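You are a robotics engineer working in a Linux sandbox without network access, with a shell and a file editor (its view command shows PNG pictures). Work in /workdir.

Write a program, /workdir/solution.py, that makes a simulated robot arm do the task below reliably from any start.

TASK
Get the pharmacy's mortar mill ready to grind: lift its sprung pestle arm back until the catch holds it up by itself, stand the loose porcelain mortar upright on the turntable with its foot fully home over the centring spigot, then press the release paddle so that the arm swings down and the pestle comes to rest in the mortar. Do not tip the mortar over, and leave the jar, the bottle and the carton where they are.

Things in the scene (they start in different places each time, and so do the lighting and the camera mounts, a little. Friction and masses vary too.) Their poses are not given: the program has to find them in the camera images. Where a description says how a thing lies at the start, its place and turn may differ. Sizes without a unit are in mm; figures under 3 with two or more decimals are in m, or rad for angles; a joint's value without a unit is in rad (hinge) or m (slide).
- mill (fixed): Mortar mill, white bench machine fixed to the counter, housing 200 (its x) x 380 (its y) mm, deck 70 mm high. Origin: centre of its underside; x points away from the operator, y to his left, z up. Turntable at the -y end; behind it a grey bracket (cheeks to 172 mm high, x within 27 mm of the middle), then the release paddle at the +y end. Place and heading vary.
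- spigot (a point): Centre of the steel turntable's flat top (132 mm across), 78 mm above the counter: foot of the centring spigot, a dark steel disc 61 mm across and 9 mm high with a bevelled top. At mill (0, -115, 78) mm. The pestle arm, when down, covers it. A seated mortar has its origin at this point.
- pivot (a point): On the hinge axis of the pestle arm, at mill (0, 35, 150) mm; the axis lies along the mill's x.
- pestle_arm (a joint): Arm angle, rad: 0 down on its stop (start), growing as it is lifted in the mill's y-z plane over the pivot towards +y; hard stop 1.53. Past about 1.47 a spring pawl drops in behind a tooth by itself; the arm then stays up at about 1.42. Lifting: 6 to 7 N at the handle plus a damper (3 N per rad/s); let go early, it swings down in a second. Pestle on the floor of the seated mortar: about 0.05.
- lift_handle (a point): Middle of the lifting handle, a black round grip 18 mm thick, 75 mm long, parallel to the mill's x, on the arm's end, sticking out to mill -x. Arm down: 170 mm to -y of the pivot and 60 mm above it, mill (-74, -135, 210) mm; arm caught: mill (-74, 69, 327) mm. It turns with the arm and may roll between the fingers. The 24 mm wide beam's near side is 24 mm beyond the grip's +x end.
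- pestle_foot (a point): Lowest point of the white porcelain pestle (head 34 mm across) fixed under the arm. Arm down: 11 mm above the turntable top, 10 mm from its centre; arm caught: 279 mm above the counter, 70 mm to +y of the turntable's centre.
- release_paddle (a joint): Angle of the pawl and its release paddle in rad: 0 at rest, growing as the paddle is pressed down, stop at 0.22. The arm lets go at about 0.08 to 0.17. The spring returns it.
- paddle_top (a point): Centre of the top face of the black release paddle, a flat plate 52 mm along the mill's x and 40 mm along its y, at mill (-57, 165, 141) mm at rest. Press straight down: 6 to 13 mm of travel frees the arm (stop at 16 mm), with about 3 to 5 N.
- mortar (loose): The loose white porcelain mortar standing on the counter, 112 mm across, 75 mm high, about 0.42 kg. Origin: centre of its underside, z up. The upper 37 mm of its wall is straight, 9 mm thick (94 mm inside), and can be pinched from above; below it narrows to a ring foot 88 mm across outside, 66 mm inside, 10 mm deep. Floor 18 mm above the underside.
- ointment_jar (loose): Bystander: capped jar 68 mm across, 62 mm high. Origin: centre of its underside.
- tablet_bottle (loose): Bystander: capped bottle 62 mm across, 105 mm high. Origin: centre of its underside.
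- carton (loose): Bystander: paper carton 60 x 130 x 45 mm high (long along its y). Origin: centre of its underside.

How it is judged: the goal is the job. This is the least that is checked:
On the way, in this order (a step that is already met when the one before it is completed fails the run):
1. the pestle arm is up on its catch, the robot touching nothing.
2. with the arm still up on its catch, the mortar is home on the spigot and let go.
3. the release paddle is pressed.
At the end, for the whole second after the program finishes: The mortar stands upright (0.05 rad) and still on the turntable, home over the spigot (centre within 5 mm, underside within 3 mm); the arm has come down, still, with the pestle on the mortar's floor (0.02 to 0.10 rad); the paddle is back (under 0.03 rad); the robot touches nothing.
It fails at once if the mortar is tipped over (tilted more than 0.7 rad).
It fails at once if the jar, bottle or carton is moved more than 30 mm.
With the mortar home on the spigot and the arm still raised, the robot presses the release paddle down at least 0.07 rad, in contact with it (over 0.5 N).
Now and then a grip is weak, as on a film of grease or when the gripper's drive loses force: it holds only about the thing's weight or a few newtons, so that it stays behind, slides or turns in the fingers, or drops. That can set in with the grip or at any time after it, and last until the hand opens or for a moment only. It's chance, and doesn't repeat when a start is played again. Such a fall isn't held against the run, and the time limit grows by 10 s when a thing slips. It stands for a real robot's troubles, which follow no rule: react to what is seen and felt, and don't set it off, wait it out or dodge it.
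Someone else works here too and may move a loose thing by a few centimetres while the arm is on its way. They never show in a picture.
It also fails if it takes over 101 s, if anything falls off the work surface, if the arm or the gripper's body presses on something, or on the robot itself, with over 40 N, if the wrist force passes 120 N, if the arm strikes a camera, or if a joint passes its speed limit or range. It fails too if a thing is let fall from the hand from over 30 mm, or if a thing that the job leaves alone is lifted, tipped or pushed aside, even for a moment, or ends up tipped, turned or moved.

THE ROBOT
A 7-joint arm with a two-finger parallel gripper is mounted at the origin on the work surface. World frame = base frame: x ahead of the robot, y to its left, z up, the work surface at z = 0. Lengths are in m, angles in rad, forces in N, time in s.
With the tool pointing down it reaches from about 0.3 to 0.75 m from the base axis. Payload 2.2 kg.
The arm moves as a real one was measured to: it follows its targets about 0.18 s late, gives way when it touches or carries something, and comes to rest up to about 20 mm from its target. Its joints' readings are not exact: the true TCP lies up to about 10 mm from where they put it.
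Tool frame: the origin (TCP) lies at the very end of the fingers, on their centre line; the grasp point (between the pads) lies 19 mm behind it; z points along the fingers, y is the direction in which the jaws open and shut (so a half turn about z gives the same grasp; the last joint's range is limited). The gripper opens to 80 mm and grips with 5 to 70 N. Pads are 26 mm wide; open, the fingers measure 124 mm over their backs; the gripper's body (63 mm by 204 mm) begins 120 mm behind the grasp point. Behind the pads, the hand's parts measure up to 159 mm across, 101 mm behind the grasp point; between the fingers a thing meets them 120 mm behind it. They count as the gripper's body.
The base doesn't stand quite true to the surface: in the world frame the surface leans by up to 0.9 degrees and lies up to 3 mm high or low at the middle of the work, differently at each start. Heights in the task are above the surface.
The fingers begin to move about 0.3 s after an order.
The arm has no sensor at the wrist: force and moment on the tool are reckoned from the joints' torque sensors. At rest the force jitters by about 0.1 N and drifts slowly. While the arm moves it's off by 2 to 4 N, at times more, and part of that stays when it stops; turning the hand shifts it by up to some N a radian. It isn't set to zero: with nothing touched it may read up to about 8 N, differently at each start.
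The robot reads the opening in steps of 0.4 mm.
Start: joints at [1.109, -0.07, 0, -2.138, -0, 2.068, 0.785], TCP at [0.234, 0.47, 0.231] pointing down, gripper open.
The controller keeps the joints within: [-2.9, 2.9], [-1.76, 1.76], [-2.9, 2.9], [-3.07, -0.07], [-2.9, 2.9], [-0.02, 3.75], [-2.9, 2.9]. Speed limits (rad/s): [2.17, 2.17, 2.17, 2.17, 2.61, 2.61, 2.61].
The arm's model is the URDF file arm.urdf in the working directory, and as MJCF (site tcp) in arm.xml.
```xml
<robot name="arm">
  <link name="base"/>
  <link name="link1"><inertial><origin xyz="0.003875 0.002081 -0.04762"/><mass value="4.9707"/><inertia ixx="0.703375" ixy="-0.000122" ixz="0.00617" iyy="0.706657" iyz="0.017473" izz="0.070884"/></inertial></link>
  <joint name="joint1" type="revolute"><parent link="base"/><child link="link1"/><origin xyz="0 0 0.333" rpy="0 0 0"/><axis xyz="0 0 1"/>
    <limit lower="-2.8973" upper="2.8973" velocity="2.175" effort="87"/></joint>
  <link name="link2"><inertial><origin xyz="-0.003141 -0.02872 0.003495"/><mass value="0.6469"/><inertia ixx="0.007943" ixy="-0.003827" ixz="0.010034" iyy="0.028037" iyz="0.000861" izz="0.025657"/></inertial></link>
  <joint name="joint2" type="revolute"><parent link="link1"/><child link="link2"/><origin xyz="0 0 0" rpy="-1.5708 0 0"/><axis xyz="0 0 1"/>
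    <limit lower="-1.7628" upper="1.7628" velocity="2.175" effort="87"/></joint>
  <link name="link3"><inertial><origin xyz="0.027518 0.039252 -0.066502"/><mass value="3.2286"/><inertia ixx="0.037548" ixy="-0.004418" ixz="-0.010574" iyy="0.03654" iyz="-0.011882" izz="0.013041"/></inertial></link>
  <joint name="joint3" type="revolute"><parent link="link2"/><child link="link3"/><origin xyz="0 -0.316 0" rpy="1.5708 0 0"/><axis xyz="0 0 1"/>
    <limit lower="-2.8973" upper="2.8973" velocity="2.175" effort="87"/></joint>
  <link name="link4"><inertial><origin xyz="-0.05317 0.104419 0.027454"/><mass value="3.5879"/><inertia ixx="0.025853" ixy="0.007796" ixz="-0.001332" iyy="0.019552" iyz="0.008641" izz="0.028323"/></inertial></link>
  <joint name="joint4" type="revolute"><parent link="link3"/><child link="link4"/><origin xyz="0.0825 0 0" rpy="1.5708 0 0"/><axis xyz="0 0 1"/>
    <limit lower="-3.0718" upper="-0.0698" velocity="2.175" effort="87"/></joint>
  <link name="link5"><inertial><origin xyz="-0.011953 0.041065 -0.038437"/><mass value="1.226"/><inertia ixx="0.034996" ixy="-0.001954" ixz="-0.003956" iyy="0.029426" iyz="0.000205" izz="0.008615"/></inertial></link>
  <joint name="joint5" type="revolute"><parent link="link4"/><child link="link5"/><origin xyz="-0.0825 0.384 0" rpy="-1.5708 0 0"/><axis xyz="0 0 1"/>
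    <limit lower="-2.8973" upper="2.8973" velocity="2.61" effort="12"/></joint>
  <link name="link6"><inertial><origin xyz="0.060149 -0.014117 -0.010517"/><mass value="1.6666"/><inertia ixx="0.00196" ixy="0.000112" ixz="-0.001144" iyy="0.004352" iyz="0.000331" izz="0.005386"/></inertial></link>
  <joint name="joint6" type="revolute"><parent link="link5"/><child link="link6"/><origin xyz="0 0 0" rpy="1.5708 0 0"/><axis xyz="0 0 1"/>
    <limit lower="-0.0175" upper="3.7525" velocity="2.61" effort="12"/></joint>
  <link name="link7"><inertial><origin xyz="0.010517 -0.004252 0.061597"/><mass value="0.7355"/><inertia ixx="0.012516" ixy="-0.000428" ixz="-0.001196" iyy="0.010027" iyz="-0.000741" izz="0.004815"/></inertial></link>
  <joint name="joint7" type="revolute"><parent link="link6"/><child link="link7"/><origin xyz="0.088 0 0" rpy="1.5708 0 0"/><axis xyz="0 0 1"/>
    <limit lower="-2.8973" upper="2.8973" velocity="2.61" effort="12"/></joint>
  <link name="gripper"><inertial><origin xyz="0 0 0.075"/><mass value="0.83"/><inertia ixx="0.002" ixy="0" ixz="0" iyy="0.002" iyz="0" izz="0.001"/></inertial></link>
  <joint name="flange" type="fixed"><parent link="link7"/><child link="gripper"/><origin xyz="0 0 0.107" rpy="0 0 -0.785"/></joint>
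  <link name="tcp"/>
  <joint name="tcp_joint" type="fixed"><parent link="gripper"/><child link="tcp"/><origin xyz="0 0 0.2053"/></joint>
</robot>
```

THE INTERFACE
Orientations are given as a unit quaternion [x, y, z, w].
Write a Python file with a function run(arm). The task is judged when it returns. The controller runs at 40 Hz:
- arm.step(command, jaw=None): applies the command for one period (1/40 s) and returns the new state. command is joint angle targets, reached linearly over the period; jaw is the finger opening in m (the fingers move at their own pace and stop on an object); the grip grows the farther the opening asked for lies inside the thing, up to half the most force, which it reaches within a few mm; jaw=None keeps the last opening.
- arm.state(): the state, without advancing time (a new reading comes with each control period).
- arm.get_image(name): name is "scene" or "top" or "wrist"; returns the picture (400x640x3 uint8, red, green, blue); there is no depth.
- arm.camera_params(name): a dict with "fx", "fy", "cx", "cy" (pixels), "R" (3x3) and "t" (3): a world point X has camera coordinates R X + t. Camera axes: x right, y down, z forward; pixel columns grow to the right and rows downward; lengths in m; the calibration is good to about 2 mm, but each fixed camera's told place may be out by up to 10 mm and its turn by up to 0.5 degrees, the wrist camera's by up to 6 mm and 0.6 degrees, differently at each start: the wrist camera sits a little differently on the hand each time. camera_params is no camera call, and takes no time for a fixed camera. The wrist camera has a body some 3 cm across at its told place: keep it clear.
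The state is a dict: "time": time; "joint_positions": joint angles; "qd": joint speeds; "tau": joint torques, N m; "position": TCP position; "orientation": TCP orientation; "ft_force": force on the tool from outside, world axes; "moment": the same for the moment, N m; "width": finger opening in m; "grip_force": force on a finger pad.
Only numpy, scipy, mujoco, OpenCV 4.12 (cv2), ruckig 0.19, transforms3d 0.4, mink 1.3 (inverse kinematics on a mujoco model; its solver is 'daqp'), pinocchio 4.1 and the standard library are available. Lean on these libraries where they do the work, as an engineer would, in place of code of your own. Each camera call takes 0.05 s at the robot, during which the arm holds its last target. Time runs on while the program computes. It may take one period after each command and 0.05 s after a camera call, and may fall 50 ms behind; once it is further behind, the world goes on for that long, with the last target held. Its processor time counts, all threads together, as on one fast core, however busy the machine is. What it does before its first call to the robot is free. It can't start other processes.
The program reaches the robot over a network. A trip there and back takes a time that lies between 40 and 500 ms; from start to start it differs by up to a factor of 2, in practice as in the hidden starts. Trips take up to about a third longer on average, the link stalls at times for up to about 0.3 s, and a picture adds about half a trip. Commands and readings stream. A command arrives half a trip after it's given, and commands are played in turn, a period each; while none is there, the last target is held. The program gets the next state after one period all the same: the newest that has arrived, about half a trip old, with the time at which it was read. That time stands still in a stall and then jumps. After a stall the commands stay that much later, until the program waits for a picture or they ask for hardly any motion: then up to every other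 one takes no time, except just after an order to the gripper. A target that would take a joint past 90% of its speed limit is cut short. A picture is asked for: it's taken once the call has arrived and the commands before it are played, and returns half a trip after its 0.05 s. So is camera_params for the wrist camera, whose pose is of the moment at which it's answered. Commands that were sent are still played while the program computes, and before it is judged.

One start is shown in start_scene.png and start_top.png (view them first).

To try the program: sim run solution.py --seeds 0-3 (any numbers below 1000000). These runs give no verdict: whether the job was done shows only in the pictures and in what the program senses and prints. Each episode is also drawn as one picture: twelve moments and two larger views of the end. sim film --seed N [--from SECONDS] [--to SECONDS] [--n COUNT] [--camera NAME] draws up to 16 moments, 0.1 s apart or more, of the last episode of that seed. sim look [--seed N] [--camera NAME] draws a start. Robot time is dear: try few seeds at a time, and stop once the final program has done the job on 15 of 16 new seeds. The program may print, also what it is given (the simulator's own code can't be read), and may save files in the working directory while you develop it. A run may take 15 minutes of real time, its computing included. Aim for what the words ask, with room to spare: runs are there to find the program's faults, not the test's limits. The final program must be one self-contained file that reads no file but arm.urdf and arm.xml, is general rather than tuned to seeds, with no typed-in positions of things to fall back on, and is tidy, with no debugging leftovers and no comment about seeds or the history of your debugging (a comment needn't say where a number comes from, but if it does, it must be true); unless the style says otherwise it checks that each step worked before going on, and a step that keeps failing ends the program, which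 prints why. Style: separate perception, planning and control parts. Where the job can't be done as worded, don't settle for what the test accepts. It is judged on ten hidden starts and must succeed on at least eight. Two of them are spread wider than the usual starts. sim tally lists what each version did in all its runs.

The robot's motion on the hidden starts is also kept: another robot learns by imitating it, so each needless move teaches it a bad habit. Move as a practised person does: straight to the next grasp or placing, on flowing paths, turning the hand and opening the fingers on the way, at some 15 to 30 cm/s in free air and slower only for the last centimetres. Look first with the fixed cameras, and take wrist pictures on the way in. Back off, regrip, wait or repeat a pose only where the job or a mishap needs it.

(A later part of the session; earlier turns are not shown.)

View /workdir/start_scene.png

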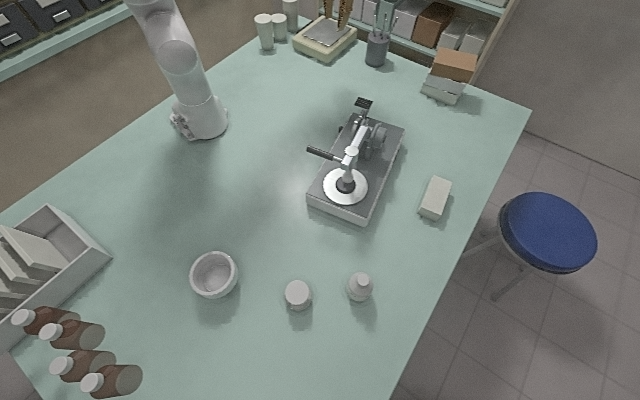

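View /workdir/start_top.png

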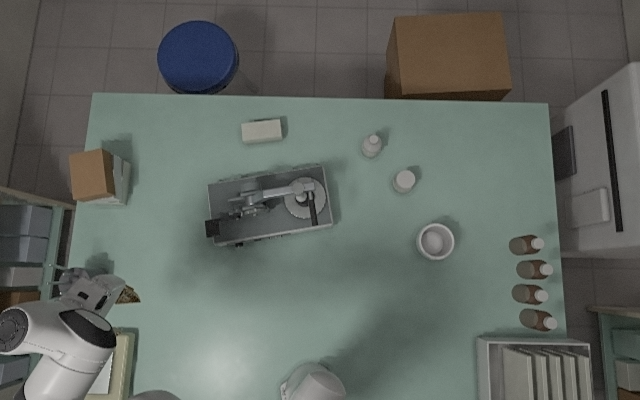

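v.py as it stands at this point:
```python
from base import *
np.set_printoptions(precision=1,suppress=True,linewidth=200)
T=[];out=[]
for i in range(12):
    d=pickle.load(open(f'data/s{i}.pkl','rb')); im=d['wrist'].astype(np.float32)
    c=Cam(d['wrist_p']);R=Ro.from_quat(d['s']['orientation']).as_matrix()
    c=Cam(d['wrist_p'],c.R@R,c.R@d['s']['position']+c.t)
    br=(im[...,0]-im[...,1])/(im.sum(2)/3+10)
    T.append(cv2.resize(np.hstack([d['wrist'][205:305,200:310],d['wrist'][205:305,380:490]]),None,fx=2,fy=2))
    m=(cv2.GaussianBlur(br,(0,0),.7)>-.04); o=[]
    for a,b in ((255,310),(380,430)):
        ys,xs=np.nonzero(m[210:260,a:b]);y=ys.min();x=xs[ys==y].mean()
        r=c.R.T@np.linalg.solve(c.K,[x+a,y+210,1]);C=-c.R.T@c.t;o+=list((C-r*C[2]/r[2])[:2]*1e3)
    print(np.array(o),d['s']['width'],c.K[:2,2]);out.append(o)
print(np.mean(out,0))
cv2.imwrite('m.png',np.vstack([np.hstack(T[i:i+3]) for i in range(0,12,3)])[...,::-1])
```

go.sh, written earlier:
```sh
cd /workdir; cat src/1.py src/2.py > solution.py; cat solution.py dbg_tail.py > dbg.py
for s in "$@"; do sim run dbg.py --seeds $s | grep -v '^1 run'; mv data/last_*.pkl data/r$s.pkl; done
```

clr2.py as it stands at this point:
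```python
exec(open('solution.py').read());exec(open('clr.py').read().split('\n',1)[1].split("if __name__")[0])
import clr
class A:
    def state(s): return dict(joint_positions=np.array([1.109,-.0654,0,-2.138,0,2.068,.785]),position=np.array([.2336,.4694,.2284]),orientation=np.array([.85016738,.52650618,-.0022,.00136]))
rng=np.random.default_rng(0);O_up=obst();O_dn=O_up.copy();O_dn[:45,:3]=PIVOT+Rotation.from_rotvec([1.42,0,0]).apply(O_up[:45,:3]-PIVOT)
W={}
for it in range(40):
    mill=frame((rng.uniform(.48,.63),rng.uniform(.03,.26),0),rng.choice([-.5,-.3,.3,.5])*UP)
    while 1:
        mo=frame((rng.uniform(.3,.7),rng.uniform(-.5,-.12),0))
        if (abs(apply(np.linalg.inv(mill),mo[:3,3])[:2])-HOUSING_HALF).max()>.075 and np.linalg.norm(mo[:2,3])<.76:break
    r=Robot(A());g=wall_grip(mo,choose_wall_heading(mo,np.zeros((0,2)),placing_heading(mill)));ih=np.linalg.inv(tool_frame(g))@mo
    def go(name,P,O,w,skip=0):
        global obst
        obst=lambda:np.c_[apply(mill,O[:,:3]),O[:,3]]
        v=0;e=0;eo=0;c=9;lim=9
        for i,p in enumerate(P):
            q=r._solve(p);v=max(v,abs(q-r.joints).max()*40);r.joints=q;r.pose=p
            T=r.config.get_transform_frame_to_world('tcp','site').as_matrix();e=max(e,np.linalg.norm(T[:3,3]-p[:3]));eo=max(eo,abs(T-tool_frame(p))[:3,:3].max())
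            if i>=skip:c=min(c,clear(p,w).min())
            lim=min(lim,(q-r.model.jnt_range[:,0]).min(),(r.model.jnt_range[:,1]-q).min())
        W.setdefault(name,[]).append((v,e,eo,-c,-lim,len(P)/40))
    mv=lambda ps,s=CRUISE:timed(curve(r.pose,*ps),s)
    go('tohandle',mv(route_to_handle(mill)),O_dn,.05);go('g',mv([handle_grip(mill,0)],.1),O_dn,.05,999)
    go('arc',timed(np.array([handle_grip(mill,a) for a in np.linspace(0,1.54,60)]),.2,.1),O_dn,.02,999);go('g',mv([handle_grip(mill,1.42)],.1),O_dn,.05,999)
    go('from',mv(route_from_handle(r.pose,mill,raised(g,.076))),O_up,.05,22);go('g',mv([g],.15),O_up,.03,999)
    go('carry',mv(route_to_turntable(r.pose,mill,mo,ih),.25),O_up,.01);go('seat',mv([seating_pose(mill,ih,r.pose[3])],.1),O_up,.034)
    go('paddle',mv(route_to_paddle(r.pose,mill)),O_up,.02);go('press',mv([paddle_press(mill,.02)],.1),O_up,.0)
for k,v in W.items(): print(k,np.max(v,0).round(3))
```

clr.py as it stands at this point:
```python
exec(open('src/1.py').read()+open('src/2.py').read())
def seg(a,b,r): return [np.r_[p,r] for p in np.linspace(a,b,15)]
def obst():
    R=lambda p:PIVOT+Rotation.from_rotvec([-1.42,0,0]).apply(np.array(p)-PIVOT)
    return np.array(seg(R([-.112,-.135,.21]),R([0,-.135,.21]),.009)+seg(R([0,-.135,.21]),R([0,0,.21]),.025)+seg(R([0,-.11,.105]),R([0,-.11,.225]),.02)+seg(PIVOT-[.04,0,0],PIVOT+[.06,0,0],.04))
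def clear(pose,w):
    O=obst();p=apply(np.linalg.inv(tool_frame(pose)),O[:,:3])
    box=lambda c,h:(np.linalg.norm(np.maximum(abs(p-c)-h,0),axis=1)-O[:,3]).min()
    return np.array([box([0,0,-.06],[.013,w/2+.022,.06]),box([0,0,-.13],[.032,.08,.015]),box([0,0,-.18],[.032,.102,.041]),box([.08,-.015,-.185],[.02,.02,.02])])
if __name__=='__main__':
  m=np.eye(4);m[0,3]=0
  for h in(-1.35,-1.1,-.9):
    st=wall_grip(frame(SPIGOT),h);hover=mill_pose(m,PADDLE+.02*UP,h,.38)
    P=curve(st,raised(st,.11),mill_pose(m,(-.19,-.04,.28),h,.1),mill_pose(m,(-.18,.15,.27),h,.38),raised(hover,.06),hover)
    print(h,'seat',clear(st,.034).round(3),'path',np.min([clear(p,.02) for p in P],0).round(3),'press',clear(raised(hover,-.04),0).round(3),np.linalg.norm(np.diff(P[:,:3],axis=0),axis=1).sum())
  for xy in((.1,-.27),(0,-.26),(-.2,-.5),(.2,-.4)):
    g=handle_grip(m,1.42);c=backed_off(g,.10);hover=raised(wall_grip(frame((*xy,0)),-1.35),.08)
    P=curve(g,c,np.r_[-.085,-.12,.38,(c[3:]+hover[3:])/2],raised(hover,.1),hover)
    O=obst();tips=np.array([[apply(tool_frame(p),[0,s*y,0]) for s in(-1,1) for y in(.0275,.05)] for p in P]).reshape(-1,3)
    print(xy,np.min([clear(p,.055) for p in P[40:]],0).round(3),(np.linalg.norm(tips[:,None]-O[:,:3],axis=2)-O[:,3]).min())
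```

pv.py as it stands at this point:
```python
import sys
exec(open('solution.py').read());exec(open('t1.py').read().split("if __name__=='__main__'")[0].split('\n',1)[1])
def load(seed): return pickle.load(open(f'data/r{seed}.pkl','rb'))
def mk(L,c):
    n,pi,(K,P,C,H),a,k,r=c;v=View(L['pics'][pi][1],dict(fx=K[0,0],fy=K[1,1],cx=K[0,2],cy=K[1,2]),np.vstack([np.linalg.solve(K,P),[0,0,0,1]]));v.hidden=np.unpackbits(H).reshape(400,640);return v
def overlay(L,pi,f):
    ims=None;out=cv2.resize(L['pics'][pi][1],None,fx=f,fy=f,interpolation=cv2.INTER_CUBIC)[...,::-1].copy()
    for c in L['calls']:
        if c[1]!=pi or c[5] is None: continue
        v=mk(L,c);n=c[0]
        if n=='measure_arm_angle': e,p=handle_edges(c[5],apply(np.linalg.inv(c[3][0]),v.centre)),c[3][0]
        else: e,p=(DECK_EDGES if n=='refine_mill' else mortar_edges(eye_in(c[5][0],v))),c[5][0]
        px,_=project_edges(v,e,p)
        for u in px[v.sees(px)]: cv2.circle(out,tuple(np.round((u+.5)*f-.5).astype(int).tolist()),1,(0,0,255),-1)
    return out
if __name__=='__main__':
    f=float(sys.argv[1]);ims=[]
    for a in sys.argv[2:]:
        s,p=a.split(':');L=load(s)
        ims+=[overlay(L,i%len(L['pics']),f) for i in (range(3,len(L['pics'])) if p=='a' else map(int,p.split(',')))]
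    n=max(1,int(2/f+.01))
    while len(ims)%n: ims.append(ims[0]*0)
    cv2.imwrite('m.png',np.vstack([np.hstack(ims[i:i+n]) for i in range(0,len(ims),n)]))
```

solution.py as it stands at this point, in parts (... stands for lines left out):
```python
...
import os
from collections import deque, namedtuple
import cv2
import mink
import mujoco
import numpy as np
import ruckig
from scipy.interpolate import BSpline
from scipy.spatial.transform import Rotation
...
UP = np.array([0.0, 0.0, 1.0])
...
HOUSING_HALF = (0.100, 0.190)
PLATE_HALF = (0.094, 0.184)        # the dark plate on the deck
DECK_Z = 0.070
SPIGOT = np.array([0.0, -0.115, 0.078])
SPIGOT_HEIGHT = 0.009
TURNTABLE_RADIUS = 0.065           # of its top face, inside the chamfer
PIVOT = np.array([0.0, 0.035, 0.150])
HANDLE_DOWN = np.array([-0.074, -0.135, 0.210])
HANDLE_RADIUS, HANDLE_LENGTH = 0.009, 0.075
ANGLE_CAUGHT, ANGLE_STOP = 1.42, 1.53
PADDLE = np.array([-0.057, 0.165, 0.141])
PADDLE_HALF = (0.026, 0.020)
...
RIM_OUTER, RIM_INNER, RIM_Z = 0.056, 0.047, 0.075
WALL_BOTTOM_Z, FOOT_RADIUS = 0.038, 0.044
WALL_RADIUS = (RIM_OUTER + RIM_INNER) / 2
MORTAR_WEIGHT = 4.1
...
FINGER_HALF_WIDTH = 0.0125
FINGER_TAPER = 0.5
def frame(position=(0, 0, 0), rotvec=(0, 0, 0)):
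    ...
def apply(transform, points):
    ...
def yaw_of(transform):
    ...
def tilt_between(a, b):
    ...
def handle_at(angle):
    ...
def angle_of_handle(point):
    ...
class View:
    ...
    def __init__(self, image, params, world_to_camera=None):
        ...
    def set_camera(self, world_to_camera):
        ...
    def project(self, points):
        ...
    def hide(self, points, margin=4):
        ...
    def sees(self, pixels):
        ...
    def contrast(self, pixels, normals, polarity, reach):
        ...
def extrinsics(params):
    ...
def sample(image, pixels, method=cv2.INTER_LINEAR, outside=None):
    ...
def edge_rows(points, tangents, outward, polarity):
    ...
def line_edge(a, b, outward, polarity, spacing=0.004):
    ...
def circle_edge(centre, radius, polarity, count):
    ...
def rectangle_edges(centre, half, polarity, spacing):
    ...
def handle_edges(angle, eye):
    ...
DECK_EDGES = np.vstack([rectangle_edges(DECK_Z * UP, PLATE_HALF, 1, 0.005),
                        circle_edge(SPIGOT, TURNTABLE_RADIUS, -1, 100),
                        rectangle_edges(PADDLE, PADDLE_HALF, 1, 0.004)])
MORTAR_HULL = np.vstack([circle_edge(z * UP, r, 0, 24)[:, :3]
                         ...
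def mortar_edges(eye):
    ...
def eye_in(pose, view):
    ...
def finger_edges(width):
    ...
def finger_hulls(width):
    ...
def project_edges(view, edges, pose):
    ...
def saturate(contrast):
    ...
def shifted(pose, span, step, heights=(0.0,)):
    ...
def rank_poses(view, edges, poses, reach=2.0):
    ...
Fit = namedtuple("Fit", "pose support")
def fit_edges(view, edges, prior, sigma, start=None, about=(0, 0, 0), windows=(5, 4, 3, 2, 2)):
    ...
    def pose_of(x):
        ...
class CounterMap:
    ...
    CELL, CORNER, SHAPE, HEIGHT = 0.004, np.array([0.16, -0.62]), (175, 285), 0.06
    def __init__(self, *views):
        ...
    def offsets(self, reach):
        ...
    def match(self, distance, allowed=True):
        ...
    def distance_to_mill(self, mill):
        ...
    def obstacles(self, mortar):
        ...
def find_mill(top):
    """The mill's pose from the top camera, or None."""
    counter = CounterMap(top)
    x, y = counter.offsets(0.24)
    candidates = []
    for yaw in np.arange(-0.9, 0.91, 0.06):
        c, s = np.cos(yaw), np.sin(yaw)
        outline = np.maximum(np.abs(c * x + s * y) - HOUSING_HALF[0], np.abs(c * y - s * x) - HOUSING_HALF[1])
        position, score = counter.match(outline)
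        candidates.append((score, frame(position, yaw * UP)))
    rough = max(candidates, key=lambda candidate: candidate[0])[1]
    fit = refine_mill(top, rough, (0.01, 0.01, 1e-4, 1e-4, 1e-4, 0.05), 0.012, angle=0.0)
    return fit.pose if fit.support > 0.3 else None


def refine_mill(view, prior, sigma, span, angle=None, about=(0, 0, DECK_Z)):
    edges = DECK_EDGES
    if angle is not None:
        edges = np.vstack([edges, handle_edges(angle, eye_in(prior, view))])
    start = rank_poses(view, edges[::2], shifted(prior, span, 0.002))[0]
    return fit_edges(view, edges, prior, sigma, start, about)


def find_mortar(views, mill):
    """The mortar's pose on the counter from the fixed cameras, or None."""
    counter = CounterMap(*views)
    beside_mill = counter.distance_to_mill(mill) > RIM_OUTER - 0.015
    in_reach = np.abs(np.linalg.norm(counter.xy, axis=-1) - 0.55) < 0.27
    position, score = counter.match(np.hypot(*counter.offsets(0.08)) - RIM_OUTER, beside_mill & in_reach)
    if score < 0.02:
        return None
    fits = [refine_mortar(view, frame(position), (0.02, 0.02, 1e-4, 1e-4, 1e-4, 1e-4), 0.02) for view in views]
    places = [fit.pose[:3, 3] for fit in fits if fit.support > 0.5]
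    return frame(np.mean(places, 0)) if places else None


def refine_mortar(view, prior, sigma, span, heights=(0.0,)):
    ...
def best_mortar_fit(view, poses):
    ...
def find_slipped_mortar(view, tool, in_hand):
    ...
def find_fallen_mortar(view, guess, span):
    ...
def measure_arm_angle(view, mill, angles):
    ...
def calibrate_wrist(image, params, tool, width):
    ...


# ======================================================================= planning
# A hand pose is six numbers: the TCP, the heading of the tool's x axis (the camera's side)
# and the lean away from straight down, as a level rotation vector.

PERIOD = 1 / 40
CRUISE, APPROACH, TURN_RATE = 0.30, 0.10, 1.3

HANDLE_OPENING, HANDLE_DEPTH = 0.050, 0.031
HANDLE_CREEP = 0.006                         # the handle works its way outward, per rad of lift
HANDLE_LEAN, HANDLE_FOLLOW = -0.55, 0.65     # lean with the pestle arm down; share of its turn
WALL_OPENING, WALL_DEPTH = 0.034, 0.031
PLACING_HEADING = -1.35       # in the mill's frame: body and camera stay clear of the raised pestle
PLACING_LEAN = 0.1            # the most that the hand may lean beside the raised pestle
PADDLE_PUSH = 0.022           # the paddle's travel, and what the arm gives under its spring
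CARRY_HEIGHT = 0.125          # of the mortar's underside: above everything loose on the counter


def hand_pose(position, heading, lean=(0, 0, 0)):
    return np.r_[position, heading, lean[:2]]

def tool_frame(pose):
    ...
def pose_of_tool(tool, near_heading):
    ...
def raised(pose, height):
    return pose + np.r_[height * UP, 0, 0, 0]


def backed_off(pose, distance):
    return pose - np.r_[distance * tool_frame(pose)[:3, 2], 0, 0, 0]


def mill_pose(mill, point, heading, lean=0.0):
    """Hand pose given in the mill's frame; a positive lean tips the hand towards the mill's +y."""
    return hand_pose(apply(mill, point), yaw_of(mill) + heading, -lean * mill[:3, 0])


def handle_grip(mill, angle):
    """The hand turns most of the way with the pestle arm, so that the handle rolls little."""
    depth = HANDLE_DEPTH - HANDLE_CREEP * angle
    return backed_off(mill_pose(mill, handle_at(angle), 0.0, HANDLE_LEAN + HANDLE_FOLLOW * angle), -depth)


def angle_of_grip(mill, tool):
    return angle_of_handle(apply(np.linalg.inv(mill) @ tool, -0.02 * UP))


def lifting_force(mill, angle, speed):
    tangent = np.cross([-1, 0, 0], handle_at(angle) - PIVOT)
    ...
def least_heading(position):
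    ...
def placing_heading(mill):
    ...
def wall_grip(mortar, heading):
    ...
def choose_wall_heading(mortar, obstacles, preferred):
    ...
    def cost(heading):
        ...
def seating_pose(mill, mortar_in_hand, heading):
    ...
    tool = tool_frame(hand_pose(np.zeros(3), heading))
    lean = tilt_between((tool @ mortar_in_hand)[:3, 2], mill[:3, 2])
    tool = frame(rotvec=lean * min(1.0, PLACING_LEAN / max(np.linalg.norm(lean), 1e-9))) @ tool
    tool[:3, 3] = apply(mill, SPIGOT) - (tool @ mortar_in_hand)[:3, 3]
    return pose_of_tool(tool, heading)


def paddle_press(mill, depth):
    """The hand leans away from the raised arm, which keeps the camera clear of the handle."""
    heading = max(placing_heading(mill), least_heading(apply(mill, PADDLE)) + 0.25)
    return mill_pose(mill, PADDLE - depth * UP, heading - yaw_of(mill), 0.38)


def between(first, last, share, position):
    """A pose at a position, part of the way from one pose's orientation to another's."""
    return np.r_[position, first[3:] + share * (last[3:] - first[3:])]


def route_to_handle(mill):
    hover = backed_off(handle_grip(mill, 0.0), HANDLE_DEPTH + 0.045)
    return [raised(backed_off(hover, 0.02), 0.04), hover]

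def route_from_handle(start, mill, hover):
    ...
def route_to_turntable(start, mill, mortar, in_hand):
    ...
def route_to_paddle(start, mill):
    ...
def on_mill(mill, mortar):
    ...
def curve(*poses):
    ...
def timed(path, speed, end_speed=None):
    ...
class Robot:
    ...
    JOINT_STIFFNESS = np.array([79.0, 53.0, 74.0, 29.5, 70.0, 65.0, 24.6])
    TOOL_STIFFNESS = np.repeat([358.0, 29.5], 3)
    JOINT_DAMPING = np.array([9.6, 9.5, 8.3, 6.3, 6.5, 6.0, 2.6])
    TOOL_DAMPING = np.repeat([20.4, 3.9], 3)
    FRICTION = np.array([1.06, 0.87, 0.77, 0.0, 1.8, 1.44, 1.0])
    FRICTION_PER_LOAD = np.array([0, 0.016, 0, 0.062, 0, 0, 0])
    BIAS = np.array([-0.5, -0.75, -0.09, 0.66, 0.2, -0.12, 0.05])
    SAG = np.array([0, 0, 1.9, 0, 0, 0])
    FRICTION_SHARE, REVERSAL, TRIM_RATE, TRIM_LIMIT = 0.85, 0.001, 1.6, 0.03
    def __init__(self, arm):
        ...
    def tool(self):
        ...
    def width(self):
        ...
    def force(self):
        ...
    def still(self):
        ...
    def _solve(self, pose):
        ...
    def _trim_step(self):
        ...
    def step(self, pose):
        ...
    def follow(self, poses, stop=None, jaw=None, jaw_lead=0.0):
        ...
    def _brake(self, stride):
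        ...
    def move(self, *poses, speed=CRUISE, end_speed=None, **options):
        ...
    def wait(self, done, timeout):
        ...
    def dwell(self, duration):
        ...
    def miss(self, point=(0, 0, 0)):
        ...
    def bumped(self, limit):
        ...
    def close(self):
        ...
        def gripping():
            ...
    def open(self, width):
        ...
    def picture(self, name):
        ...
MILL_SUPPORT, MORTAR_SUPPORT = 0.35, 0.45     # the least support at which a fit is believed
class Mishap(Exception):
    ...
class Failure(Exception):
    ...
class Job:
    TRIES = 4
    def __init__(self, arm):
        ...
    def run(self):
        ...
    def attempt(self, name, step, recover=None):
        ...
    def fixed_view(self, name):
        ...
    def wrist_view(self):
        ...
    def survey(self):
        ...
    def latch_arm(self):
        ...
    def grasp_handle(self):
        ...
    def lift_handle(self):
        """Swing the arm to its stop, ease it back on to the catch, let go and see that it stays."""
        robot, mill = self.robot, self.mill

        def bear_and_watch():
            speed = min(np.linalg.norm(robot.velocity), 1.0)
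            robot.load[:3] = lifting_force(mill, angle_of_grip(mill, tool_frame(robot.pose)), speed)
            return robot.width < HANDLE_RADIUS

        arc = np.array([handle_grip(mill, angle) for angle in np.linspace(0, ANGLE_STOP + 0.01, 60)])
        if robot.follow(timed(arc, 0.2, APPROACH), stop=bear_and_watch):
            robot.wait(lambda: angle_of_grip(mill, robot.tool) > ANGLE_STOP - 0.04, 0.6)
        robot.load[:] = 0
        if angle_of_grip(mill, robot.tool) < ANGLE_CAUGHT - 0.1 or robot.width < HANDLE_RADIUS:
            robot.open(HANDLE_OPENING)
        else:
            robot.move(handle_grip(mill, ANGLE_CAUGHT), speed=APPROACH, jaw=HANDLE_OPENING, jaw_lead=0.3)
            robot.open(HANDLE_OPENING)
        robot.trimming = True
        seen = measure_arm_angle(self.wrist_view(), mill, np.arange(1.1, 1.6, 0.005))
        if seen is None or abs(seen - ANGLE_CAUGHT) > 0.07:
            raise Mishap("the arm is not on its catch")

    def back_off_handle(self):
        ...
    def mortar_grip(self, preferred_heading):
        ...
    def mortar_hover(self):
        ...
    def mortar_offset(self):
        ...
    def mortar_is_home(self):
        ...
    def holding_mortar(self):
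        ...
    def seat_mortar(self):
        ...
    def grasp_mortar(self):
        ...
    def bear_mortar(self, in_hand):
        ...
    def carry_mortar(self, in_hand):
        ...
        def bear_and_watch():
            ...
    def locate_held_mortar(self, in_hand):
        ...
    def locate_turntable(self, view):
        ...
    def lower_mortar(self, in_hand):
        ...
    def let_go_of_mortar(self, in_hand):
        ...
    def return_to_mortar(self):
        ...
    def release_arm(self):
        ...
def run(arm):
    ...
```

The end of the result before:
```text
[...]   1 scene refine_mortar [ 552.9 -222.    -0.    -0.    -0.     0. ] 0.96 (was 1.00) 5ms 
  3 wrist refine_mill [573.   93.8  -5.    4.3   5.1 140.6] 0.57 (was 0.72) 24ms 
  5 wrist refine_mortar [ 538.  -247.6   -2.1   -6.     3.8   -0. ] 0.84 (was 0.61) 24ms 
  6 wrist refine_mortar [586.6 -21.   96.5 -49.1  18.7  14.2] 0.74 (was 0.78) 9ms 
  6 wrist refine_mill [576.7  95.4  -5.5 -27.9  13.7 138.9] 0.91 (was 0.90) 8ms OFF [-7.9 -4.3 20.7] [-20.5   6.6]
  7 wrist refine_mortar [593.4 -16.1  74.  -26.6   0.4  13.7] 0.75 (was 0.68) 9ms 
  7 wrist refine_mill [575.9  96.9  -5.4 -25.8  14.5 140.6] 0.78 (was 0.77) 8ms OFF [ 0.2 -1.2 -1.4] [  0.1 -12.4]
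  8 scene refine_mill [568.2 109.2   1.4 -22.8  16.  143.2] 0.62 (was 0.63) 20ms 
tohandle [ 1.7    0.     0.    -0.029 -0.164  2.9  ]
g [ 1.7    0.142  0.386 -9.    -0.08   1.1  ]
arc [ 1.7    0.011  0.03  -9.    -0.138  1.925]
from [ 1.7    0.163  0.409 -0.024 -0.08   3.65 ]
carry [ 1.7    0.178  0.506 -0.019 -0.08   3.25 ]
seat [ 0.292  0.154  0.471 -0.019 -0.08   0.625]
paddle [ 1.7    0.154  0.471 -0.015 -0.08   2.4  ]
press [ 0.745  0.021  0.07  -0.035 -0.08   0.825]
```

```bash
cd /workdir; sed -i 's/^        W.setdefault(name/        if (v>1.5 or e>.002) and name!="tohandle": print(it,name,round(v,2),round(e,3),show(mill),mo[:2,3].round(2),r.joints.round(2))\n&/; 2a show=lambda T:np.r_[T[:2,3],yaw_of(T)].round(2)' clr2.py; python clr2.py | head -50
```

```text
1 arc 1.7 0.011 [ 0.62  0.17 -0.5 ] [ 0.59 -0.29] [ 0.56  0.93 -0.   -0.45 -0.26  1.03  1.74]
1 g 1.7 0.011 [ 0.62  0.17 -0.5 ] [ 0.59 -0.29] [ 0.53  1.07  0.   -0.15 -0.24  0.9   1.7 ]
1 from 1.7 0.024 [ 0.62  0.17 -0.5 ] [ 0.59 -0.29] [-0.49  0.3  -0.   -1.95 -0.    2.25  2.01]
1 paddle 1.7 0.022 [ 0.62  0.17 -0.5 ] [ 0.59 -0.29] [ 0.57  1.1  -0.   -0.47 -0.19  1.31  2.45]
1 press 0.29 0.021 [ 0.62  0.17 -0.5 ] [ 0.59 -0.29] [ 0.57  1.17 -0.   -0.47 -0.19  1.36  2.45]
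3 arc 1.7 0.004 [ 0.61  0.15 -0.5 ] [ 0.42 -0.34] [ 0.55  0.91 -0.   -0.48 -0.26  1.02  1.73]
3 g 1.7 0.004 [ 0.61  0.15 -0.5 ] [ 0.42 -0.34] [ 0.51  0.6   0.   -0.98 -0.21  1.27  1.76]
3 from 1.7 0.013 [ 0.61  0.15 -0.5 ] [ 0.42 -0.34] [-0.73 -0.01 -0.   -2.37 -0.    2.37  1.78]
3 paddle 1.7 0.015 [ 0.61  0.15 -0.5 ] [ 0.42 -0.34] [ 0.56  1.09 -0.   -0.49 -0.19  1.3   2.44]
3 press 0.14 0.014 [ 0.61  0.15 -0.5 ] [ 0.42 -0.34] [ 0.56  1.16 -0.   -0.49 -0.19  1.35  2.45]
4 arc 1.53 0.0 [ 0.48  0.06 -0.5 ] [ 0.56 -0.27] [ 0.5   0.12 -0.   -1.71 -0.24  1.45  1.8 ]
10 arc 1.57 0.0 [ 0.6   0.21 -0.3 ] [ 0.43 -0.44] [ 0.65  0.82 -0.   -0.64 -0.29  1.1   1.65]
10 g 1.53 0.0 [ 0.6   0.21 -0.3 ] [ 0.43 -0.44] [ 0.61  0.56  0.   -1.06 -0.23  1.33  1.67]
10 from 1.7 0.003 [ 0.6   0.21 -0.3 ] [ 0.43 -0.44] [-0.85  0.23 -0.   -2.06 -0.    2.29  1.58]
10 paddle 1.7 0.01 [ 0.6   0.21 -0.3 ] [ 0.43 -0.44] [ 0.67  1.11 -0.   -0.45 -0.22  1.28  2.45]
10 press 0.14 0.008 [ 0.6   0.21 -0.3 ] [ 0.43 -0.44] [ 0.67  1.18 -0.   -0.45 -0.22  1.33  2.46]
11 arc 1.68 0.0 [ 0.55  0.21 -0.5 ] [ 0.39 -0.48] [ 0.65  0.73 -0.   -0.78 -0.2   1.1   1.88]
11 from 1.7 0.002 [ 0.55  0.21 -0.5 ] [ 0.39 -0.48] [-0.95  0.23 -0.   -2.05 -0.    2.28  1.47]
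11 paddle 1.7 0.009 [ 0.55  0.21 -0.5 ] [ 0.39 -0.48] [ 0.66  1.09 -0.   -0.48 -0.16  1.24  2.43]
11 press 0.14 0.006 [ 0.55  0.21 -0.5 ] [ 0.39 -0.48] [ 0.66  1.16 -0.   -0.48 -0.15  1.3   2.44]
13 arc 1.51 0.0 [ 0.58  0.08 -0.5 ] [ 0.34 -0.26] [ 0.46  0.47 -0.   -1.22 -0.26  1.32  1.73]
13 paddle 1.6 0.0 [ 0.58  0.08 -0.5 ] [ 0.34 -0.26] [ 0.49  0.75  0.   -1.08 -0.21  1.51  2.51]
14 paddle 1.69 0.0 [ 0.62  0.13 -0.3 ] [ 0.5  -0.34] [ 0.57  0.86 -0.   -0.9  -0.24  1.47  2.51]
16 paddle 1.59 0.0 [ 0.59  0.14 -0.3 ] [ 0.61 -0.34] [ 0.61  0.77  0.   -1.05 -0.23  1.52  2.52]
18 from 1.68 0.0 [ 0.63  0.03 -0.5 ] [ 0.36 -0.13] [-0.36 -0.52 -0.   -2.88 -0.    2.36  2.27]
18 paddle 1.7 0.001 [ 0.63  0.03 -0.5 ] [ 0.36 -0.13] [ 0.41  0.89 -0.   -0.85 -0.23  1.43  2.5 ]
22 arc 1.57 0.0 [ 0.48  0.2  -0.3 ] [ 0.6  -0.31] [ 0.73  0.27 -0.   -1.51 -0.23  1.39  1.82]
23 paddle 1.7 0.0 [ 0.62  0.05 -0.5 ] [ 0.44 -0.34] [ 0.43  0.88 -0.   -0.86 -0.23  1.43  2.49]
26 arc 1.7 0.002 [ 0.56  0.22 -0.5 ] [ 0.42 -0.34] [ 0.65  0.92 -0.   -0.45 -0.22  0.97  1.84]
26 g 1.7 0.011 [ 0.56  0.22 -0.5 ] [ 0.42 -0.34] [ 0.62  1.06  0.   -0.15 -0.21  0.85  1.8 ]
26 from 1.7 0.163 [ 0.56  0.22 -0.5 ] [ 0.42 -0.34] [-0.75  1.3   0.   -0.15 -0.    0.98  1.73]
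26 g 0.27 0.142 [ 0.56  0.22 -0.5 ] [ 0.42 -0.34] [-0.74  1.44  0.   -0.15 -0.01  1.1   1.73]
26 carry 1.7 0.178 [ 0.56  0.22 -0.5 ] [ 0.42 -0.34] [ 0.26  1.25  0.   -0.15 -0.    0.91  2.59]
26 seat 0.17 0.154 [ 0.56  0.22 -0.5 ] [ 0.42 -0.34] [ 0.26  1.3   0.   -0.15 -0.    0.94  2.59]
26 paddle 1.7 0.154 [ 0.56  0.22 -0.5 ] [ 0.42 -0.34] [ 0.65  1.11 -0.   -0.45 -0.16  1.25  2.43]
26 press 0.14 0.013 [ 0.56  0.22 -0.5 ] [ 0.42 -0.34] [ 0.65  1.18 -0.   -0.45 -0.16  1.31  2.44]
38 arc 1.68 0.0 [ 0.49  0.26 -0.5 ] [ 0.3  -0.21] [ 0.74  0.63  0.   -0.95 -0.15  1.15  2.  ]
38 from 1.7 0.001 [ 0.49  0.26 -0.5 ] [ 0.3  -0.21] [-0.7  -0.53 -0.   -2.89 -0.    2.36  1.59]
38 paddle 1.7 0.005 [ 0.49  0.26 -0.5 ] [ 0.3  -0.21] [ 0.75  1.11  0.   -0.44 -0.13  1.19  2.42]
tohandle [ 1.7    0.     0.    -0.029 -0.164  2.9  ]
g [ 1.7    0.142  0.386 -9.    -0.08   1.1  ]
arc [ 1.7    0.011  0.03  -9.    -0.138  1.925]
from [ 1.7    0.163  0.409 -0.024 -0.08   3.65 ]
carry [ 1.7    0.178  0.506 -0.019 -0.08   3.25 ]
seat [ 0.292  0.154  0.471 -0.019 -0.08   0.625]
paddle [ 1.7    0.154  0.471 -0.015 -0.08   2.4  ]
press [ 0.745  0.021  0.07  -0.035 -0.08   0.825]
```

```bash
cd /workdir; cat > v.py <<'E'
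exec(open('solution.py').read());exec(open('clr.py').read().split('\n',1)[1].split("if __name__")[0])
m=np.eye(4)
for lean in(0,.1,.15,.2,.25,.3,.38):
    print(lean,[int(1e3*min(clear(mill_pose(m,PADDLE-d*UP,h,lean),0).min() for d in(-.06,-.03,0,.02))) for h in np.arange(-1.4,1.7,.2)])
print(np.arange(-1.4,1.7,.2).round(1))
E
python v.py
```

```text
0 [-19, -20, -20, -11, -9, -9, -9, -9, -19, -25, -23, -25, -17, 0, 14, 26]
0.1 [-13, -10, -8, 2, 0, -3, -3, 0, -15, -13, -12, -15, -4, 11, 26, 38]
0.15 [-7, -2, -1, 10, 7, 3, 3, 1, -10, -6, -6, -10, 2, 17, 32, 44]
0.2 [0, 5, 6, 18, 14, 10, 10, 5, -4, 0, 0, -4, 8, 23, 38, 48]
0.25 [9, 13, 15, 26, 22, 19, 19, 8, 2, 6, 5, 2, 15, 30, 44, 48]
0.3 [18, 22, 24, 35, 31, 27, 27, 12, 9, 13, 11, 9, 22, 36, 46, 48]
0.38 [33, 36, 38, 49, 44, 41, 35, 22, 22, 25, 22, 22, 34, 46, 47, 49]
[-1.4 -1.2 -1.  -0.8 -0.6 -0.4 -0.2 -0.   0.2  0.4  0.6  0.8  1.   1.2
  1.4  1.6]
```

```bash
cd /workdir; cat > ed.py <<'E'
class Ed:
    def __init__(s,f): s.f=f;s.s=open(f).read()
    def rep(s,a,b):
        assert a in s.s,a
        s.s=s.s.replace(a,b);s.save()
    def between(s,a,b,new):
        i=s.s.index(a);j=s.s.index(b,i);s.s=s.s[:i]+new+s.s[j:];s.save()
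    def save(s): open(s.f,'w').write(s.s)
E
python - <<'E'
from ed import *
e=Ed('src/2.py')
e.between("def mill_pose","def angle_of_grip",'''def mill_pose(mill, point, heading, lean, inward=0.0):
    """Hand pose given in the mill's frame, leaning towards the mill's +y and inward to its -x."""
    turn = Rotation.from_euler("ZXY", (yaw_of(mill), -lean, -inward)).as_rotvec()
    return pose_of_tool(frame(apply(mill, point), turn) @ tool_frame(hand_pose(np.zeros(3), heading)),
                        yaw_of(mill) + heading)


def inward_lean(pose):
    """How far the hand must lean towards the base so that the elbow stays bent at this pose."""
    stretch = np.linalg.norm(backed_off(pose, HAND_LENGTH)[:3] - SHOULDER) - EASY_REACH
    return np.clip(stretch / 0.2, 0.0, 0.4)


def handle_grip(mill, angle):
    """The hand turns most of the way with the pestle arm, so that the handle rolls little."""
    def pose(at, inward):
        return mill_pose(mill, handle_at(at), 0.0, HANDLE_LEAN + HANDLE_FOLLOW * at, inward)
    return backed_off(pose(angle, inward_lean(pose(ANGLE_STOP, 0.0))), HANDLE_CREEP * angle - HANDLE_DEPTH)


''')
e.between("def paddle_press","def between",'''def paddle_press(mill, depth):
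    """Press with the lowest corner of the closed fingers, leaning away from the raised handle."""
    heading, lean = max(-0.8, least_heading(apply(mill, PADDLE)) + 0.25 - yaw_of(mill)), 0.32
    pose = mill_pose(mill, PADDLE - depth * UP, heading, lean, inward_lean(mill_pose(mill, PADDLE, heading, lean)))
    edge = FINGER_HALF_WIDTH * tool_frame(pose)[:3, 0]
    pose[:3] += edge * np.clip(edge[2] / 0.002, -1, 1)
    return pose


''')
e.rep("CRUISE, APPROACH, TURN_RATE = 0.30, 0.10, 1.3\n","CRUISE, APPROACH, TURN_RATE = 0.30, 0.10, 1.3\nSHOULDER, HAND_LENGTH, EASY_REACH = 0.333 * UP, 0.31, 0.73\n")
e.rep("PADDLE_PUSH = 0.022 ","PADDLE_PUSH = 0.020 ")
e=Ed('src/1.py')
e.rep('''    start = rank_poses(view, edges[::2], shifted(prior, span, 0.002))[0]
    return fit_edges(view, edges, prior, sigma, start, about)''','''    start = rank_poses(view, edges[::2], shifted(prior, span, 0.002))[0]
    return max((fit_edges(view, edges, prior, sigma, start, about, windows)
                for windows in ((5, 4, 3, 2, 2), (12, 10, 8, 6, 4, 3, 2, 2))), key=lambda fit: fit.support)''')
E
cat src/1.py src/2.py > solution.py; sed -i 's/v>1.5 or/v>1.69 or/' clr2.py; python clr2.py | tail -30
cat > pert.py <<'E'
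exec(open('pv.py').read().split("if __name__=='__main__':\n    f=")[0])
rng=np.random.default_rng(0)
for s in sys.argv[1:]:
    L=load(s)
    for c in L['calls']:
        if c[0]!='refine_mill' or L['pics'][c[1]][0]!='wrist': continue
        v=mk(L,c);R=[]
        for i in range(12):
            p=frame(rng.normal(size=3)*(.005,.005,.003))@c[3][0]@frame((0,0,0),rng.normal(size=3)*(.008,.008,.012))
            r=refine_mill(v,p,*c[3][1:],**c[4]);R.append(np.r_[apply(r.pose,HANDLE_DOWN if c[1]==3 else SPIGOT)*1e3,r.support*100])
        R=np.array(R);print(s,c[1],np.median(R,0),abs(R-np.median(R,0)).max(0))
E
python pert.py 0 1 2 8 9
```

```text
1 arc 1.7 0.019 [ 0.62  0.17 -0.5 ] [ 0.59 -0.29] [ 0.68  0.52  0.   -1.22 -0.54  1.49  1.9 ]
3 arc 1.7 0.014 [ 0.61  0.15 -0.5 ] [ 0.42 -0.34] [ 0.66  0.48  0.   -1.27 -0.51  1.49  1.88]
10 arc 1.7 0.007 [ 0.6   0.21 -0.3 ] [ 0.43 -0.44] [ 0.74  0.44  0.   -1.33 -0.5   1.55  1.79]
11 g 0.65 0.004 [ 0.55  0.21 -0.5 ] [ 0.39 -0.48] [ 0.36 -0.54 -0.   -2.96  0.79  2.97  0.98]
11 arc 1.7 0.005 [ 0.55  0.21 -0.5 ] [ 0.39 -0.48] [ 0.75  0.5   0.   -1.21 -0.41  1.37  1.96]
18 arc 1.7 0.0 [ 0.63  0.03 -0.5 ] [ 0.36 -0.13] [ 0.43  0.41 -0.   -1.34 -0.41  1.5   1.7 ]
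23 arc 1.7 0.0 [ 0.62  0.05 -0.5 ] [ 0.44 -0.34] [ 0.45  0.41 -0.   -1.34 -0.4   1.48  1.71]
26 g 0.96 0.007 [ 0.56  0.22 -0.5 ] [ 0.42 -0.34] [ 0.42 -0.47 -0.   -2.94  0.82  3.09  1.  ]
26 arc 1.7 0.008 [ 0.56  0.22 -0.5 ] [ 0.42 -0.34] [ 0.76  0.52  0.   -1.19 -0.46  1.4   1.96]
38 g 0.53 0.016 [ 0.49  0.26 -0.5 ] [ 0.3  -0.21] [ 0.44 -0.63  0.   -2.99  0.59  2.84  1.25]
38 arc 1.7 0.014 [ 0.49  0.26 -0.5 ] [ 0.3  -0.21] [ 0.82  0.51  0.   -1.18 -0.32  1.3   2.04]
tohandle [ 1.7    0.014  0.045 -0.027 -0.08   2.9  ]
g [ 1.133  0.016  0.05  -9.    -0.08   1.1  ]
arc [ 1.7    0.019  0.211 -9.    -0.08   1.925]
from [ 1.504  0.     0.    -0.02  -0.146  3.65 ]
carry [ 0.99   0.     0.    -0.019 -0.086  3.25 ]
seat [ 0.292  0.     0.    -0.019 -0.228  0.625]
paddle [ 1.571  0.     0.101 -0.015 -0.08   2.4  ]
press [ 0.25   0.     0.    -0.022 -0.218  0.825]
0 3 [455.7 -17.1 209.1  77.7] [0.7 0.3 0.3 0.2]
0 6 [538.2 -15.6  80.7  77.6] [0.2 0.2 0.5 4. ]
0 7 [537.5 -14.7  79.9  84.8] [0.3 0.1 0.3 2.3]
1 3 [514.1  36.3 206.1  82.6] [ 2.5 16.3  0.4 36.3]
1 6 [585.5  73.2  74.9  87. ] [ 0.5  0.2  1.8 14.1]
1 7 [585.1  74.7  74.8  92.8] [0.4 0.1 0.4 1.5]
2 3 [439.3 -17.7 204.9  73.5] [1.3 1.  1.4 0.7]
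2 6 [522.8 -12.6  76.3  88.5] [0.3 0.1 0.6 2.7]
2 7 [522.  -11.4  75.9  95.3] [ 0.6  0.1  0.3 12.6]
8 3 [491.8  44.5 205.   80.4] [0.5 0.2 0.1 1. ]
8 6 [566.5  76.6  74.7  91.5] [0.6 0.1 1.5 5.6]
8 7 [565.9  77.9  74.5  95.8] [0.3 0.  0.3 1.4]
9 3 [520.  -45.6 207.   71.9] [0.5 0.  0.2 1.1]
9 6 [593.5 -16.2  75.4  90. ] [0.3 0.  0.5 2.1]
9 7 [593.1 -14.8  75.3  77.4] [0.2 0.1 0.5 1.9]
```

```bash
cd /workdir; python - <<'E'
from ed import *
e=Ed('src/2.py')
e.rep('''    return backed_off(pose(angle, inward_lean(pose(ANGLE_STOP, 0.0))), HANDLE_CREEP''','''    inward = inward_lean(pose(ANGLE_STOP, 0.0)) * angle / ANGLE_STOP
    return backed_off(pose(angle, inward), HANDLE_CREEP''')
e.rep("-0.55, 0.65 ","-0.52, 0.58 ");e.rep("timed(arc, 0.2,","timed(arc, 0.18,")
e=Ed('src/1.py')
e.between("def refine_mill","def find_mortar",'''def refine_mill(view, prior, sigma, span, angle=None, about=(0, 0, DECK_Z)):
    """Fit the deck, and the handle if its angle is given; a poor fit is begun again from other turns."""
    edges = DECK_EDGES
    if angle is not None:
        edges = np.vstack([edges, handle_edges(angle, eye_in(prior, view))])
    best = Fit(prior, 0.0)
    for turn in ((0, 0, 0), (-2, 0, 0), (2, 0, 0), (0, 0, -1.5), (0, 0, 1.5)):
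        turned = prior @ frame(about, np.multiply(turn, sigma[3:])) @ frame(np.negative(about))
        start = rank_poses(view, edges[::2], shifted(turned, span, 0.002))[0]
        for windows in ((5, 4, 3, 2, 2), (12, 10, 8, 6, 4, 3, 2, 2)):
            best = max(best, fit_edges(view, edges, prior, sigma, start, about, windows), key=lambda fit: fit.support)
        if best.support > 0.6:
            break
    return best


''')
e=Ed('clr2.py');e.rep(",.2,.1),O_dn",",.18,.1),O_dn")
E
cat src/1.py src/2.py > solution.py; python clr2.py | tail -30; python pert.py 1 8 | grep ' 3 '; bash go.sh 2 8 4 5
```

```text
tohandle [ 1.616  0.     0.    -0.031 -0.183  2.9  ]
g [ 0.771  0.     0.    -9.    -0.086  1.1  ]
arc [ 1.576  0.     0.    -9.    -0.149  2.05 ]
from [ 1.405  0.     0.    -0.025 -0.146  3.65 ]
carry [ 0.99   0.     0.    -0.019 -0.086  3.25 ]
seat [ 0.292  0.     0.    -0.019 -0.228  0.625]
paddle [ 1.571  0.     0.101 -0.015 -0.08   2.4  ]
press [ 0.25   0.     0.    -0.022 -0.218  0.825]
1 3 [514.2  36.3 206.   82.6] [0.6 0.2 0.4 0.3]
8 3 [491.5  44.5 204.9  80.1] [0.8 0.1 0.2 0.7]
seed 2: ran (23.08 s, 0.21 s of it while the program computed)
  peaks (forces smoothed over 0.04 s; joint_speed as a share of its limit): {'wrist_N': 11.81, 'joint_speed': 0.55}; upsets: ['mortar was moved 19 mm at 10.1 s']
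  printed:
      3.4 refine_mill ([537.7, 96.2, -9.4, -15.4, 5.0, -209.3], 0.75)
      8.0 measure_arm_angle 1.4049999999999936
      10.6 refine_mortar ([580.2, -194.3, -4.6, -4.0, 7.6, 0.0], 0.92)
      14.4 refine_mortar ([510.3, -13.3, 95.3, -16.3, 16.0, -30.7], 0.8)
      14.4 refine_mill ([546.9, 99.1, -2.8, -11.7, 1.6, -210.2], 0.88)
         offset [-12.3  -3.7  18.8] tilt [-5. 13.] qd 0.021
      16.4 refine_mortar ([524.2, -12.0, 75.5, -2.4, -6.0, -34.9], 0.75)
      16.4 refine_mill ([545.2, 100.5, -2.9, -7.1, 1.4, -205.7], 0.95)
         offset [ 2.3  0.  -0.4] tilt [ 4. -8.] qd 0.001
      19.2 refine_mill ([551.1, 98.4, 2.1, -10.4, -7.1, -207.2], 0.61)
      21.7 refine_mill ([540.7, 111.6, 3.0, -8.2, -8.8, -197.6], 0.71)
      21.7 measure_arm_angle 0.00999999999999994
    The mill is ready to grind.
seed 2 drawn, picture: /workdir/pics/film_20_2.png
seed 8: ran (30.82 s, 0.28 s of it while the program computed)
  peaks (forces smoothed over 0.04 s; joint_speed as a share of its limit): {'wrist_N': 11.72, 'joint_speed': 0.53}; upsets: ['mortar was moved 16 mm at 11.3 s']
  printed:
      3.6 refine_mill ([544.9, 180.5, -11.3, -29.5, 9.1, 135.4], 0.84)
      8.2 measure_arm_angle 1.4149999999999934
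      12.0 refine_mortar ([359.5, -438.8, -3.8, -7.3, 10.8, 0.0], 0.96)
    14.3 s, seat the mortar: the mortar slipped out of the fingers
      15.5 best_mortar_fit ([352.6, -442.2, -7.3, -14.7, 10.9, 0.0], 0.9)
      16.7 refine_mortar ([357.2, -440.0, -3.4, -7.9, 8.1, -0.0], 0.99)
      22.0 refine_mortar ([558.2, 70.2, 94.1, -32.7, 23.7, -23.4], 0.82)
      22.0 refine_mill ([550.9, 188.7, -5.9, -25.1, 4.4, 141.2], 0.9)
         offset [-10.1  -5.8  19. ] tilt [-7. 21.] qd 0.006
      24.1 refine_mortar ([568.6, 78.0, 74.4, -12.2, -3.3, -24.1], 0.87)
      24.1 refine_mill ([549.9, 190.0, -5.9, -19.2, -0.8, 143.4], 0.95)
         offset [ 2.5 -0.1  0.1] tilt [ 7. -1.] qd 0.004
      26.9 refine_mill ([555.2, 189.4, -0.9, -16.5, -10.5, 139.3], 0.62)
      29.4 refine_mill ([556.8, 191.6, -5.9, -11.8, -11.9, 142.6], 0.84)
      29.4 measure_arm_angle 0.049999999999999906
    The mill is ready to grind.
seed 8 drawn, picture: /workdir/pics/film_21_8.png
seed 4: ran (25.47 s, 0.25 s of it while the program computed)
  peaks (forces smoothed over 0.04 s; joint_speed as a share of its limit): {'wrist_N': 11.86, 'joint_speed': 0.6}
  printed:
      3.6 refine_mill ([573.1, 124.9, -6.5, -26.6, 4.1, -206.8], 0.8)
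      8.4 measure_arm_angle 1.4149999999999934
      11.4 refine_mortar ([623.2, -296.9, 2.8, -8.9, 4.6, -0.0], 0.9)
      15.7 refine_mortar ([545.6, 15.8, 97.8, -32.1, 21.1, 38.2], 0.89)
      15.7 refine_mill ([581.9, 127.6, -0.3, -23.3, -3.0, -204.7], 0.88)
         offset [-12.4  -4.1  17.5] tilt [-9. 21.] qd 0.019
      18.8 refine_mortar ([557.6, 19.0, 80.0, -12.2, -1.9, 41.6], 0.88)
      18.8 refine_mill ([580.2, 128.5, -1.1, -21.1, -8.8, -202.8], 0.92)
         offset [0.8 1.6 0.8] tilt [10.  5.] qd 0.002
      21.4 refine_mill ([587.6, 125.1, 3.6, -24.2, -12.1, -208.0], 0.68)
      24.0 refine_mill ([572.0, 132.7, 9.4, -20.4, -11.5, -208.0], 0.68)
      24.1 measure_arm_angle 0.039999999999999925
    The mill is ready to grind.
seed 4 drawn, picture: /workdir/pics/film_22_4.png
seed 5: ran (26.17 s, 0.23 s of it while the program computed)
  peaks (forces smoothed over 0.04 s; joint_speed as a share of its limit): {'wrist_N': 11.8, 'joint_speed': 0.59}
  printed:
      3.7 refine_mill ([567.5, 161.4, -7.1, -9.3, 8.1, -112.6], 0.8)
      8.4 measure_arm_angle 1.4149999999999934
      12.1 refine_mortar ([516.1, -445.7, -7.6, -9.1, 5.0, -0.0], 0.91)
      17.2 refine_mortar ([552.8, 45.5, 97.7, -9.1, 17.2, 0.9], 0.7)
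      17.2 refine_mill ([575.0, 165.1, -1.1, -4.9, 6.3, -111.5], 0.82)
         offset [-9.3 -6.8 20.1] tilt [-5. 11.] qd 0.007
      19.5 refine_mortar ([564.0, 51.7, 78.1, -6.2, -7.7, 1.6], 0.7)
      19.5 refine_mill ([574.0, 166.2, -1.0, -1.7, 3.6, -109.4], 0.84)
         offset [ 2.3 -0.1  0.8] tilt [ -5. -11.] qd 0.002
      22.1 refine_mill ([579.9, 163.9, 3.7, -5.9, -0.5, -113.2], 0.65)
      24.7 refine_mill ([570.0, 166.5, 4.3, -3.9, -1.7, -99.7], 0.83)
      24.8 measure_arm_angle 0.029999999999999943
    The mill is ready to grind.
seed 5 drawn, picture: /workdir/pics/film_23_5.png
```

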